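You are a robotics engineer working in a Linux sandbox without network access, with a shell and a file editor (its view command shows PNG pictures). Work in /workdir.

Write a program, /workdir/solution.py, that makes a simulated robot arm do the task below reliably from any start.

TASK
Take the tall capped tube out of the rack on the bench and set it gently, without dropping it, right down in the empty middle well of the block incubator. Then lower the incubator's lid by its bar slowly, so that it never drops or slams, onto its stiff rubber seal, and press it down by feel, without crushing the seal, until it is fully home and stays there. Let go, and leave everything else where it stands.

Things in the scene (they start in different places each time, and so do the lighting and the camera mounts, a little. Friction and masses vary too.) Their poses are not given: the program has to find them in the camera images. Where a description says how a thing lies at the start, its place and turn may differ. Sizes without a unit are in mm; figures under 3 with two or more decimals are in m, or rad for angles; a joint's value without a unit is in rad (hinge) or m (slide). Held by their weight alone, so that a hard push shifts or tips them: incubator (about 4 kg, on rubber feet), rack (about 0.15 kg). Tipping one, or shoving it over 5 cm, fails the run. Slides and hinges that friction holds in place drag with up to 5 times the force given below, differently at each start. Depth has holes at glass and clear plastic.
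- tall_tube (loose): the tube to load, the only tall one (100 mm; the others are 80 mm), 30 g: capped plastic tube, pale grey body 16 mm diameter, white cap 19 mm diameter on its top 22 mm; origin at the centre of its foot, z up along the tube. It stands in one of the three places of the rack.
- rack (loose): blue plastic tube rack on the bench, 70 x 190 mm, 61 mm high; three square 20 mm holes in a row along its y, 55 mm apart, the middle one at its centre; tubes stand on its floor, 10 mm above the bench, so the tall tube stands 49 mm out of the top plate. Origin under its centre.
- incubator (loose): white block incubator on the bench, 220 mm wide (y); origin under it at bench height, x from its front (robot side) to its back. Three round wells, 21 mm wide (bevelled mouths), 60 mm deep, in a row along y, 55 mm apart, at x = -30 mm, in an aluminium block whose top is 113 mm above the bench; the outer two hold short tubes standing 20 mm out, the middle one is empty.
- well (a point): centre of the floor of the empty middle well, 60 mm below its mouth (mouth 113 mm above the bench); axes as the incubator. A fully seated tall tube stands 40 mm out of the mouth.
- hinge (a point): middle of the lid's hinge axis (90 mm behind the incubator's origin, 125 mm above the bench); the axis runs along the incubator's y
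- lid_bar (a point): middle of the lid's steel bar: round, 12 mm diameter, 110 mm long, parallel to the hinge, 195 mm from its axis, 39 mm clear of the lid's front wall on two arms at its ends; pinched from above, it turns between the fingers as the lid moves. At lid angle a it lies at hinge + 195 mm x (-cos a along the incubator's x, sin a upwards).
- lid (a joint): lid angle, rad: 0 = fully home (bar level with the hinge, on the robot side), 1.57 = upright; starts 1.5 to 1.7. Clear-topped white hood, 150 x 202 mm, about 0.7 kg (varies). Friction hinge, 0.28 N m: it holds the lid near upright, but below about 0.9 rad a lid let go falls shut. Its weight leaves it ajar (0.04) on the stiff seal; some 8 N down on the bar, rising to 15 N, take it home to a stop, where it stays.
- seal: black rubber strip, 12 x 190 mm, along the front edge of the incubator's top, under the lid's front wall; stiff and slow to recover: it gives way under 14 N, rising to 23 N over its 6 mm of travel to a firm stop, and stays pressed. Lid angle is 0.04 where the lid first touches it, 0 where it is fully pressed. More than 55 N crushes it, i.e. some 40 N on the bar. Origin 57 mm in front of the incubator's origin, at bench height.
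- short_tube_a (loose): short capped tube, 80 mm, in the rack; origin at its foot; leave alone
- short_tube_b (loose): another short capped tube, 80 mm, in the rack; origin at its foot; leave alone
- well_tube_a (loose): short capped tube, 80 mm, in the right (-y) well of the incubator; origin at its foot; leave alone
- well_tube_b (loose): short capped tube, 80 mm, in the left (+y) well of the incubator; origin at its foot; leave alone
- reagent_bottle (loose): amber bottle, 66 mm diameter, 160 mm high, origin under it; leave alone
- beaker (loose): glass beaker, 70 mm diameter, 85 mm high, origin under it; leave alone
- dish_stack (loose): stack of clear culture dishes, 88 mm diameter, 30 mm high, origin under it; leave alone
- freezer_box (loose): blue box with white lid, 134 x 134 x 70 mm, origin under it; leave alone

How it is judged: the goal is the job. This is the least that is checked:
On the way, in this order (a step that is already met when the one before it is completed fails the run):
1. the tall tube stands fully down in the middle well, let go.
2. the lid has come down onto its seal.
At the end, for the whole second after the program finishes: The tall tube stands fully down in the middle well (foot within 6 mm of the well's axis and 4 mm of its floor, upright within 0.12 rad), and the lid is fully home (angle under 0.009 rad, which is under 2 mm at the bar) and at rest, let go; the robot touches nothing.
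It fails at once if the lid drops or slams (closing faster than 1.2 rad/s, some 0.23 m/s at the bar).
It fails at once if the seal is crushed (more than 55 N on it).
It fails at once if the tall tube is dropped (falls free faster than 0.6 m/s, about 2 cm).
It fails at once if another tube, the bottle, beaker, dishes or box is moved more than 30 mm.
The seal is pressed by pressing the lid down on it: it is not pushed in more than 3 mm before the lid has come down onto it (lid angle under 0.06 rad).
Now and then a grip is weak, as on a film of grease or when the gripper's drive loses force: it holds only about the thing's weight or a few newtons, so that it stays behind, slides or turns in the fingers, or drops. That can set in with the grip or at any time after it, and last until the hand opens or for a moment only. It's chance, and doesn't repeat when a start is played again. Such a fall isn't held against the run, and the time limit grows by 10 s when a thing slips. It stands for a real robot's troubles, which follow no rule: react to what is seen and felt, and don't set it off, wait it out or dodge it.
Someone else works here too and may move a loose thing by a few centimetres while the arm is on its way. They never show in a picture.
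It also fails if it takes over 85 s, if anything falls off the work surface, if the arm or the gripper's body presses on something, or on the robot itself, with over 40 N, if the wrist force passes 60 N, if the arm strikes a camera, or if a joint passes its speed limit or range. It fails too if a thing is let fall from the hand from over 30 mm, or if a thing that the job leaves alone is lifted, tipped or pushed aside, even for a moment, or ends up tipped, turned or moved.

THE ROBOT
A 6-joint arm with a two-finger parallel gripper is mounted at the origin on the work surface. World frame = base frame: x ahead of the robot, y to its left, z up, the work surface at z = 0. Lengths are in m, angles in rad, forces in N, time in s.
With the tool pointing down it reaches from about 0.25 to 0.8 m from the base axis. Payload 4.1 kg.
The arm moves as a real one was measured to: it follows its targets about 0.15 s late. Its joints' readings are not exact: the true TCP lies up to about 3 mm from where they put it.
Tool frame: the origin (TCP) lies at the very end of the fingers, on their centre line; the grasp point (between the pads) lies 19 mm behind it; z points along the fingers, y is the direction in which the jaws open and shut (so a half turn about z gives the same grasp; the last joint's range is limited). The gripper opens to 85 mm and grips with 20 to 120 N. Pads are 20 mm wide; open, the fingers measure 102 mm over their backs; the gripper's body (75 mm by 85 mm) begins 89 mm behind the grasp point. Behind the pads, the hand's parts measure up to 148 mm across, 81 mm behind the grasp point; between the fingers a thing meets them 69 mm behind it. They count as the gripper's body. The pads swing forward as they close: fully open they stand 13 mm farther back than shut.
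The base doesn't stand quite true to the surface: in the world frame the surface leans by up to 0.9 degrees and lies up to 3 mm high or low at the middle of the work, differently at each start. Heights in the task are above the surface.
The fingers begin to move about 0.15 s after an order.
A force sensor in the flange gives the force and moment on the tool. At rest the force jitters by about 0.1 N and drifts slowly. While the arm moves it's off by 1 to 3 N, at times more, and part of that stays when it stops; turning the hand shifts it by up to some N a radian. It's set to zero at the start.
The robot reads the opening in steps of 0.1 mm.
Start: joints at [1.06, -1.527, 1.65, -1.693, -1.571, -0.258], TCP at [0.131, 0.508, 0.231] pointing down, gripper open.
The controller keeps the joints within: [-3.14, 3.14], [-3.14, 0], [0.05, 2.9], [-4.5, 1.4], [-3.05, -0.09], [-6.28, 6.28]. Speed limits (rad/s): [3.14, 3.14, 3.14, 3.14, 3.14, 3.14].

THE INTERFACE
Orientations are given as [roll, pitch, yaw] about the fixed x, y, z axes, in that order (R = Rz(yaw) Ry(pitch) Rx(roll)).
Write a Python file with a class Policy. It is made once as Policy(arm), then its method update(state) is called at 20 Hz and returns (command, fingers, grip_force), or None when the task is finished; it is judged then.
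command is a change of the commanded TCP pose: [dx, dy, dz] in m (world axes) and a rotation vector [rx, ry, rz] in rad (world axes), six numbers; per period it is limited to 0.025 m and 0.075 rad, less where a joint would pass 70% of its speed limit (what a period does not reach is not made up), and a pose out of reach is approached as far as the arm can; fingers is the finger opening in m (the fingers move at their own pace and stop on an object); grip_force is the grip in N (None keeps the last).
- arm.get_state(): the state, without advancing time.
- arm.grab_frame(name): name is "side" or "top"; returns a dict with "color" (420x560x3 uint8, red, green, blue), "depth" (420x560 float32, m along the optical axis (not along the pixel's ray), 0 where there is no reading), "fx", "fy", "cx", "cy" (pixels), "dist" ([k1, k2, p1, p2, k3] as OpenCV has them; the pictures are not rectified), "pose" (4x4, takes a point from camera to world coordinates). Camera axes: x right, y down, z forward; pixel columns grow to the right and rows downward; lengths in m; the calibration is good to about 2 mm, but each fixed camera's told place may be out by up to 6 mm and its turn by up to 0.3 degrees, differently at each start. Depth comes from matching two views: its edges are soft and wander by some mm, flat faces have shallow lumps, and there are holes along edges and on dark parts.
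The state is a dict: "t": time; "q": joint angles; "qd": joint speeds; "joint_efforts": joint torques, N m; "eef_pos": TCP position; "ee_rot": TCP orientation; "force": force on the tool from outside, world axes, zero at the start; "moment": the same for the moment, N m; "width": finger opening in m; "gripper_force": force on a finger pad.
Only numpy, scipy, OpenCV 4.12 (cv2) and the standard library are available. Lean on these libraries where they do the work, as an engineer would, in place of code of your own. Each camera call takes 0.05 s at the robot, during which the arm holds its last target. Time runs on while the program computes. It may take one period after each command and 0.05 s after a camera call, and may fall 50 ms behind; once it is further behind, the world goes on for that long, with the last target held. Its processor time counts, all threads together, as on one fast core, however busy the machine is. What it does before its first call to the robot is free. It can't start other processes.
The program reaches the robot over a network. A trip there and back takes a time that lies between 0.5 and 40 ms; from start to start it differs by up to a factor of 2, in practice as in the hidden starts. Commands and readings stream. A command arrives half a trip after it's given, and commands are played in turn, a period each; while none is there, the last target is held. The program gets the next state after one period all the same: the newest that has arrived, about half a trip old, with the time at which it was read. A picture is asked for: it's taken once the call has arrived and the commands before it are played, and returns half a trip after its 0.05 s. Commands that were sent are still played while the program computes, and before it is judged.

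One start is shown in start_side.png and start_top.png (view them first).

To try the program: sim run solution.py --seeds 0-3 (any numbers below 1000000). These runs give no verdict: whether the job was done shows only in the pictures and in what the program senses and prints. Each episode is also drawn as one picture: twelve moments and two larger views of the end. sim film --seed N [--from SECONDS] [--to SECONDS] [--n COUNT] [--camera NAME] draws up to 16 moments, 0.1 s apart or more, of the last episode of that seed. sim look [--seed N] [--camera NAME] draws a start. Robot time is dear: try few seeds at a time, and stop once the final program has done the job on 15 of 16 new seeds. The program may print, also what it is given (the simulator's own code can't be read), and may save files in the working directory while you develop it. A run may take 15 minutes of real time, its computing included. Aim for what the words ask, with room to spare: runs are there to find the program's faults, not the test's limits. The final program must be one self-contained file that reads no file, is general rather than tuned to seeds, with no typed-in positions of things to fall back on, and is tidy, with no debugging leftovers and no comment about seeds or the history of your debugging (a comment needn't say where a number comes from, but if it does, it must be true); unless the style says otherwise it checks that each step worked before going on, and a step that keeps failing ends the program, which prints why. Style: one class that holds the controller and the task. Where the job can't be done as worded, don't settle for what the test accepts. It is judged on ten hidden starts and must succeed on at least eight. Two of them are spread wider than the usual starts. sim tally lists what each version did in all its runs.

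```bash
cd /workdir; ls -la; sim --help; sim run --help; sim film --help; sim look --help; nproc; python3 -V
```

View /workdir/start_side.png

View /workdir/start_top.png

```text
total 660
drwxr-xr-x  3 agent agent   4096 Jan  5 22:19 .
drwxr-xr-x 23 root  root    4096 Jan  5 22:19 ..
drwxr-xr-x  2 agent agent   4096 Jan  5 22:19 pics
-rw-r--r--  1 agent agent 328243 Jan  1  1970 start_side.png
-rw-r--r--  1 agent agent 331157 Jan  1  1970 start_top.png
usage: sim [-h] {run,look,film,tally} ...

positional arguments:
  {run,look,film,tally}

options:
  -h, --help            show this help message and exit
usage: sim run [-h] [--seeds SEEDS] [--film] program

positional arguments:
  program

options:
  -h, --help     show this help message and exit
  --seeds SEEDS
  --film
usage: sim film [-h] [--seed SEED] [--from START] [--to STOP] [--n N]
                [--camera CAMERA]

options:
  -h, --help       show this help message and exit
  --seed SEED
  --from START
  --to STOP
  --n N
  --camera CAMERA
usage: sim look [-h] [--seed SEED] [--camera CAMERA]

options:
  -h, --help       show this help message and exit
  --seed SEED
  --camera CAMERA
4
Python 3.13.15
```

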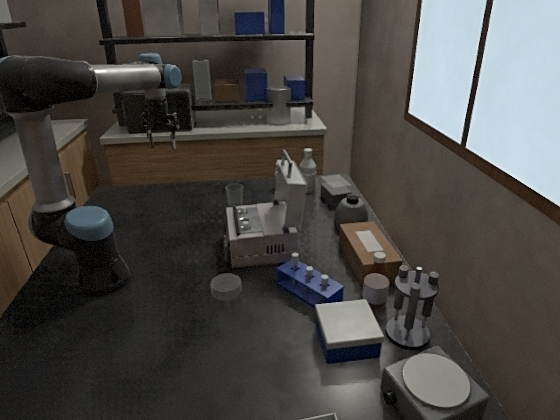

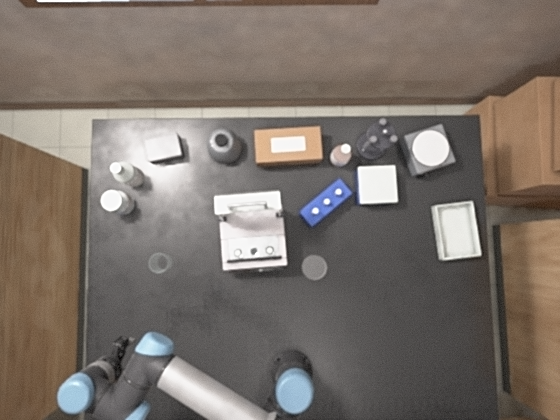

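```bash
cd /workdir; mkdir -p data; cat > grab.py <<'E'
import numpy as np, pickle, os, time
class Policy:
    def __init__(s, arm):
        s.arm=arm
    def update(s, st):
        fr={n:[s.arm.grab_frame(n) for i in range(6)] for n in ('top','side')}
        key='%d'%(abs(fr['top'][0]['pose'][0,3])*1e7)
        print(key, st, s.arm.get_state()['t'])
        for n in fr:
            f=fr[n][0]; print(n,f['fx'],f['fy'],f['cx'],f['cy'],f['dist'],np.round(f['pose'],4))
        pickle.dump((fr,st),open('/workdir/data/%s.pkl'%key,'wb'))
        return None
E
time sim run grab.py --seeds 0-7; ls -la data pics
```

```text
seed 0: ran (2.08 s)
  peaks (forces smoothed over 0.04 s; joint_speed as a share of its limit): {'wrist_N': 0.02, 'joint_speed': 0.0}
  printed:
    4575122 {'t': 0.0, 'q': array([ 1.059888, -1.527108,  1.649616, -1.6932  , -1.5708  , -0.25812 ]), 'qd': array([ 0.00064949, -0.00013118, -0.00106292, -0.00029819, -0.00094249,
           -0.00038327]), 'joint_efforts': array([ 3.62963561e-02, -2.51433084e+01, -2.29160162e+01, -2.54691867e+00,
           -9.72207647e-03,  1.71042402e-02]), 'eef_pos': array([0.1313096 , 0.50829384, 0.23115494]), 'ee_rot': array([-3.14156957e+00,  1.01808248e-04,  1.31800800e+00]), 'force': array([0., 0., 0.]), 'moment': array([-4.26964389e-05, -6.00752536e-04,  3.63401457e-04]), 'gripper_force': 0.0, 'width': 0.085412} 0.775
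    top 403.9028361123584 403.9028361123584 277.3993552952398 207.6355333224479 [0.00080542 0.         0.         0.         0.        ] [[-0.0074 -0.9967  0.0809  0.4575]
     [-1.      0.0079  0.0061  0.0215]
     [-0.0067 -0.0808 -0.9967  1.4998]
     [ 0.      0.      0.      1.    ]]
    side 396.6363839991321 396.6363839991321 284.13278081118386 207.86672739462733 [-0.05403145  0.          0.          0.          0.        ] [[ 0.9951 -0.0352  0.0924  0.4573]
     [-0.0986 -0.4225  0.901  -1.0242]
     [ 0.0073 -0.9057 -0.4239  0.695 ]
     [ 0.      0.      0.      1.    ]]
seed 1: ran (2.13 s)
  peaks (forces smoothed over 0.04 s; joint_speed as a share of its limit): {'wrist_N': 0.02, 'joint_speed': 0.0}
  printed:
    4584899 {'t': 0.0, 'q': array([ 1.0599  , -1.527096,  1.649604, -1.693212, -1.5708  , -0.258096]), 'qd': array([ 5.45519835e-05,  3.68742051e-04, -1.05698403e-03, -2.52820942e-04,
            1.60992906e-03,  9.24100898e-04]), 'joint_efforts': array([ -0.3361025 , -24.62851912, -22.95267337,  -2.56424254,
             0.02751838,   0.03999955]), 'eef_pos': array([0.13130781, 0.50830309, 0.23115592]), 'ee_rot': array([-3.14157264e+00,  9.02062690e-05,  1.31799600e+00]), 'force': array([0., 0., 0.]), 'moment': array([0.00696306, 0.00464177, 0.00262376]), 'gripper_force': 0.0, 'width': 0.085412} 0.825
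    top 403.9028361123584 403.9028361123584 277.3993552952398 207.6355333224479 [0.00080542 0.         0.         0.         0.        ] [[-2.0200e-02 -9.9680e-01  7.7100e-02  4.5850e-01]
     [-9.9980e-01  2.0200e-02  4.0000e-04  4.5800e-02]
     [-2.0000e-03 -7.7100e-02 -9.9700e-01  1.5195e+00]
     [ 0.0000e+00  0.0000e+00  0.0000e+00  1.0000e+00]]
    side 396.6363839991321 396.6363839991321 284.13278081118386 207.86672739462733 [-0.05403145  0.          0.          0.          0.        ] [[ 0.9928 -0.0841  0.0852  0.4656]
     [-0.1137 -0.4396  0.891  -1.0034]
     [-0.0375 -0.8943 -0.446   0.7175]
     [ 0.      0.      0.      1.    ]]
seed 2: ran (2.2 s)
  peaks (forces smoothed over 0.04 s; joint_speed as a share of its limit): {'wrist_N': 0.02, 'joint_speed': 0.0}
  printed:
    4470258 {'t': 0.0, 'q': array([ 1.059924, -1.527096,  1.649604, -1.6932  , -1.570812, -0.258084]), 'qd': array([-4.11026287e-04, -3.91449571e-04,  9.11849960e-04,  2.63549489e-07,
            8.37312783e-04, -1.05559457e-03]), 'joint_efforts': array([ 1.24117264e-01, -2.53685680e+01, -2.29030489e+01, -2.54228638e+00,
           -3.31265311e-03, -3.08494149e-02]), 'eef_pos': array([0.13129703, 0.5083012 , 0.23115472]), 'ee_rot': array([-3.14158118e+00,  1.04871820e-04,  1.31800800e+00]), 'force': array([0., 0., 0.]), 'moment': array([-0.00010689,  0.00101158,  0.00076283]), 'gripper_force': 0.0, 'width': 0.085412} 0.8917
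    top 403.9028361123584 403.9028361123584 277.3993552952398 207.6355333224479 [0.00080542 0.         0.         0.         0.        ] [[ 0.0145 -0.9959  0.0888  0.447 ]
     [-0.9998 -0.0156 -0.0111  0.0457]
     [ 0.0125 -0.0886 -0.996   1.5229]
     [ 0.      0.      0.      1.    ]]
    side 396.6363839991321 396.6363839991321 284.13278081118386 207.86672739462733 [-0.05403145  0.          0.          0.          0.        ] [[ 0.9938 -0.038   0.1048  0.451 ]
     [-0.1106 -0.4534  0.8844 -1.0077]
     [ 0.0139 -0.8905 -0.4548  0.7256]
     [ 0.      0.      0.      1.    ]]
seed 3: ran (2.14 s)
  peaks (forces smoothed over 0.04 s; joint_speed as a share of its limit): {'wrist_N': 0.02, 'joint_speed': 0.0}
  printed:
    4414038 {'t': 0.0, 'q': array([ 1.059912, -1.527096,  1.649592, -1.6932  , -1.570776, -0.258096]), 'qd': array([-1.00098408e-03,  2.53081587e-04, -1.44539496e-05,  6.37463103e-04,
           -1.03605780e-03, -5.30638302e-04]), 'joint_efforts': array([ 4.41759675e-01, -2.54606671e+01, -2.29080065e+01, -2.49276822e+00,
            3.99363327e-02, -6.08337989e-03]), 'eef_pos': array([0.13129553, 0.50830879, 0.23116058]), 'ee_rot': array([-3.14154943e+00,  8.40805070e-05,  1.31800800e+00]), 'force': array([0., 0., 0.]), 'moment': array([-0.00548163,  0.00085857,  0.00417879]), 'gripper_force': 0.0, 'width': 0.085412} 0.8333
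    top 403.9028361123584 403.9028361123584 277.3993552952398 207.6355333224479 [0.00080542 0.         0.         0.         0.        ] [[ 0.0235 -0.997   0.0741  0.4414]
     [-0.9997 -0.0226  0.0127  0.0382]
     [-0.011  -0.0743 -0.9972  1.5206]
     [ 0.      0.      0.      1.    ]]
    side 396.6363839991321 396.6363839991321 284.13278081118386 207.86672739462733 [-0.05403145  0.          0.          0.          0.        ] [[ 0.994  -0.0245  0.1071  0.4263]
     [-0.1072 -0.4298  0.8965 -0.9975]
     [ 0.0241 -0.9026 -0.4298  0.6931]
     [ 0.      0.      0.      1.    ]]
seed 4: ran (2.09 s)
  peaks (forces smoothed over 0.04 s; joint_speed as a share of its limit): {'wrist_N': 0.02, 'joint_speed': 0.0}
  printed:
    4541036 {'t': 0.0, 'q': array([ 1.0599  , -1.527096,  1.649604, -1.693188, -1.570788, -0.258096]), 'qd': array([-0.00041944,  0.00033911, -0.00092648, -0.00020727, -0.00111325,
            0.00037216]), 'joint_efforts': array([-2.48554980e-01, -2.47082624e+01, -2.29856822e+01, -2.55414953e+00,
           -4.76041131e-02, -2.34760735e-02]), 'eef_pos': array([0.13130096, 0.50829844, 0.23115352]), 'ee_rot': array([-3.14155491e+00,  1.10348453e-04,  1.31799600e+00]), 'force': array([0., 0., 0.]), 'moment': array([ 0.0009724 , -0.00181871,  0.00851067]), 'gripper_force': 0.0, 'width': 0.085412} 0.7833
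    top 403.9028361123584 403.9028361123584 277.3993552952398 207.6355333224479 [0.00080542 0.         0.         0.         0.        ] [[ 0.0119 -0.9964  0.0837  0.4541]
     [-0.9999 -0.011   0.0112  0.0355]
     [-0.0103 -0.0838 -0.9964  1.5257]
     [ 0.      0.      0.      1.    ]]
    side 396.6363839991321 396.6363839991321 284.13278081118386 207.86672739462733 [-0.05403145  0.          0.          0.          0.        ] [[ 0.9982 -0.0337  0.0504  0.4788]
     [-0.0601 -0.4452  0.8934 -1.0292]
     [-0.0077 -0.8948 -0.4464  0.7366]
     [ 0.      0.      0.      1.    ]]
seed 5: ran (2.2 s)
  peaks (forces smoothed over 0.04 s; joint_speed as a share of its limit): {'wrist_N': 0.03, 'joint_speed': 0.0}
  printed:
    4499888 {'t': 0.0, 'q': array([ 1.059912, -1.527108,  1.649604, -1.693212, -1.570788, -0.25812 ]), 'qd': array([ 0.00055198,  0.00095112, -0.00016883, -0.00065326,  0.00020112,
           -0.00026826]), 'joint_efforts': array([ 3.88615292e-02, -2.55091420e+01, -2.29519852e+01, -2.50439953e+00,
           -5.94642862e-02,  1.99122506e-02]), 'eef_pos': array([0.13129808, 0.50830576, 0.23116201]), 'ee_rot': array([-3.14156410e+00,  7.55401702e-05,  1.31803200e+00]), 'force': array([0., 0., 0.]), 'moment': array([-0.00819059, -0.00288072, -0.00069877]), 'gripper_force': 0.0, 'width': 0.085412} 0.8917
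    top 403.9028361123584 403.9028361123584 277.3993552952398 207.6355333224479 [0.00080542 0.         0.         0.         0.        ] [[-0.0162 -0.9969  0.0766  0.45  ]
     [-0.9999  0.016  -0.0035  0.037 ]
     [ 0.0022 -0.0766 -0.9971  1.5086]
     [ 0.      0.      0.      1.    ]]
    side 396.6363839991321 396.6363839991321 284.13278081118386 207.86672739462733 [-0.05403145  0.          0.          0.          0.        ] [[ 0.9927 -0.0718  0.0969  0.4399]
     [-0.118  -0.4124  0.9033 -1.0165]
     [-0.0249 -0.9082 -0.4179  0.7066]
     [ 0.      0.      0.      1.    ]]
seed 6: ran (2.14 s)
  peaks (forces smoothed over 0.04 s; joint_speed as a share of its limit): {'wrist_N': 0.03, 'joint_speed': 0.0}
  printed:
    4929143 {'t': 0.0, 'q': array([ 1.059888, -1.527108,  1.649604, -1.6932  , -1.570812, -0.258084]), 'qd': array([-7.36147741e-04,  9.12824292e-04,  3.84501775e-05, -4.52946711e-04,
           -2.43913828e-04,  9.63232444e-05]), 'joint_efforts': array([-3.08011536e-01, -2.48614702e+01, -2.29631905e+01, -2.50788180e+00,
            2.47020670e-02,  1.91960605e-02]), 'eef_pos': array([0.13131492, 0.50829576, 0.23116081]), 'ee_rot': array([-3.14158424e+00,  9.32692508e-05,  1.31797200e+00]), 'force': array([0., 0., 0.]), 'moment': array([ 0.00101307, -0.00548127,  0.00377954]), 'gripper_force': 0.0, 'width': 0.085412} 0.8333
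    top 403.9028361123584 403.9028361123584 277.3993552952398 207.6355333224479 [0.00080542 0.         0.         0.         0.        ] [[ 1.2700e-02 -9.9830e-01  5.6500e-02  4.9290e-01]
     [-9.9990e-01 -1.2700e-02  5.0000e-04  2.6500e-02]
     [ 2.0000e-04 -5.6500e-02 -9.9840e-01  1.5149e+00]
     [ 0.0000e+00  0.0000e+00  0.0000e+00  1.0000e+00]]
    side 396.6363839991321 396.6363839991321 284.13278081118386 207.86672739462733 [-0.05403145  0.          0.          0.          0.        ] [[ 0.9971 -0.0156  0.0747  0.4649]
     [-0.0743 -0.4249  0.9022 -1.0197]
     [ 0.0176 -0.9051 -0.4248  0.715 ]
     [ 0.      0.      0.      1.    ]]
seed 7: ran (2.13 s)
  peaks (forces smoothed over 0.04 s; joint_speed as a share of its limit): {'wrist_N': 0.02, 'joint_speed': 0.0}
  printed:
    4258560 {'t': 0.0, 'q': array([ 1.059888, -1.527096,  1.649604, -1.693224, -1.570788, -0.258108]), 'qd': array([-0.00029358, -0.00011617, -0.00019144,  0.00016186,  0.00063573,
           -0.00054463]), 'joint_efforts': array([  0.24862986, -25.5077859 , -22.92406064,  -2.43797017,
            -0.03134782,  -0.05961646]), 'eef_pos': array([0.13131249, 0.50830655, 0.23115712]), 'ee_rot': array([-3.14156410e+00,  7.55405128e-05,  1.31799600e+00]), 'force': array([0., 0., 0.]), 'moment': array([ 0.00645927, -0.00225143, -0.00596387]), 'gripper_force': 0.0, 'width': 0.085412} 0.825
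    top 403.9028361123584 403.9028361123584 277.3993552952398 207.6355333224479 [0.00080542 0.         0.         0.         0.        ] [[ 0.0299 -0.9946  0.0994  0.4259]
     [-0.9993 -0.0274  0.0266  0.0169]
     [-0.0237 -0.1001 -0.9947  1.5027]
     [ 0.      0.      0.      1.    ]]
    side 396.6363839991321 396.6363839991321 284.13278081118386 207.86672739462733 [-0.05403145  0.          0.          0.          0.        ] [[ 0.9939 -0.066   0.0884  0.4336]
     [-0.1083 -0.4309  0.8959 -1.0313]
     [-0.021  -0.9    -0.4354  0.7091]
     [ 0.      0.      0.      1.    ]]
8 run
data:
total 154408
drwxr-xr-x 2 agent agent     4096 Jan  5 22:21 .
drwxr-xr-x 4 agent agent     4096 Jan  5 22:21 ..
-rw-r--r-- 1 agent agent 19762179 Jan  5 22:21 4258560.pkl
-rw-r--r-- 1 agent agent 19762179 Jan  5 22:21 4414038.pkl
-rw-r--r-- 1 agent agent 19762179 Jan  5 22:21 4470258.pkl
-rw-r--r-- 1 agent agent 19762179 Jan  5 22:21 4499888.pkl
-rw-r--r-- 1 agent agent 19762179 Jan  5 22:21 4541036.pkl
-rw-r--r-- 1 agent agent 19762179 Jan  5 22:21 4575122.pkl
-rw-r--r-- 1 agent agent 19762179 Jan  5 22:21 4584899.pkl
-rw-r--r-- 1 agent agent 19762179 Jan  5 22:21 4929143.pkl

pics:
total 8
drwxr-xr-x 2 agent agent 4096 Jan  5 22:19 .
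drwxr-xr-x 4 agent agent 4096 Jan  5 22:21 ..

real	0m15.018s
user	0m0.019s
sys	0m0.008s
```

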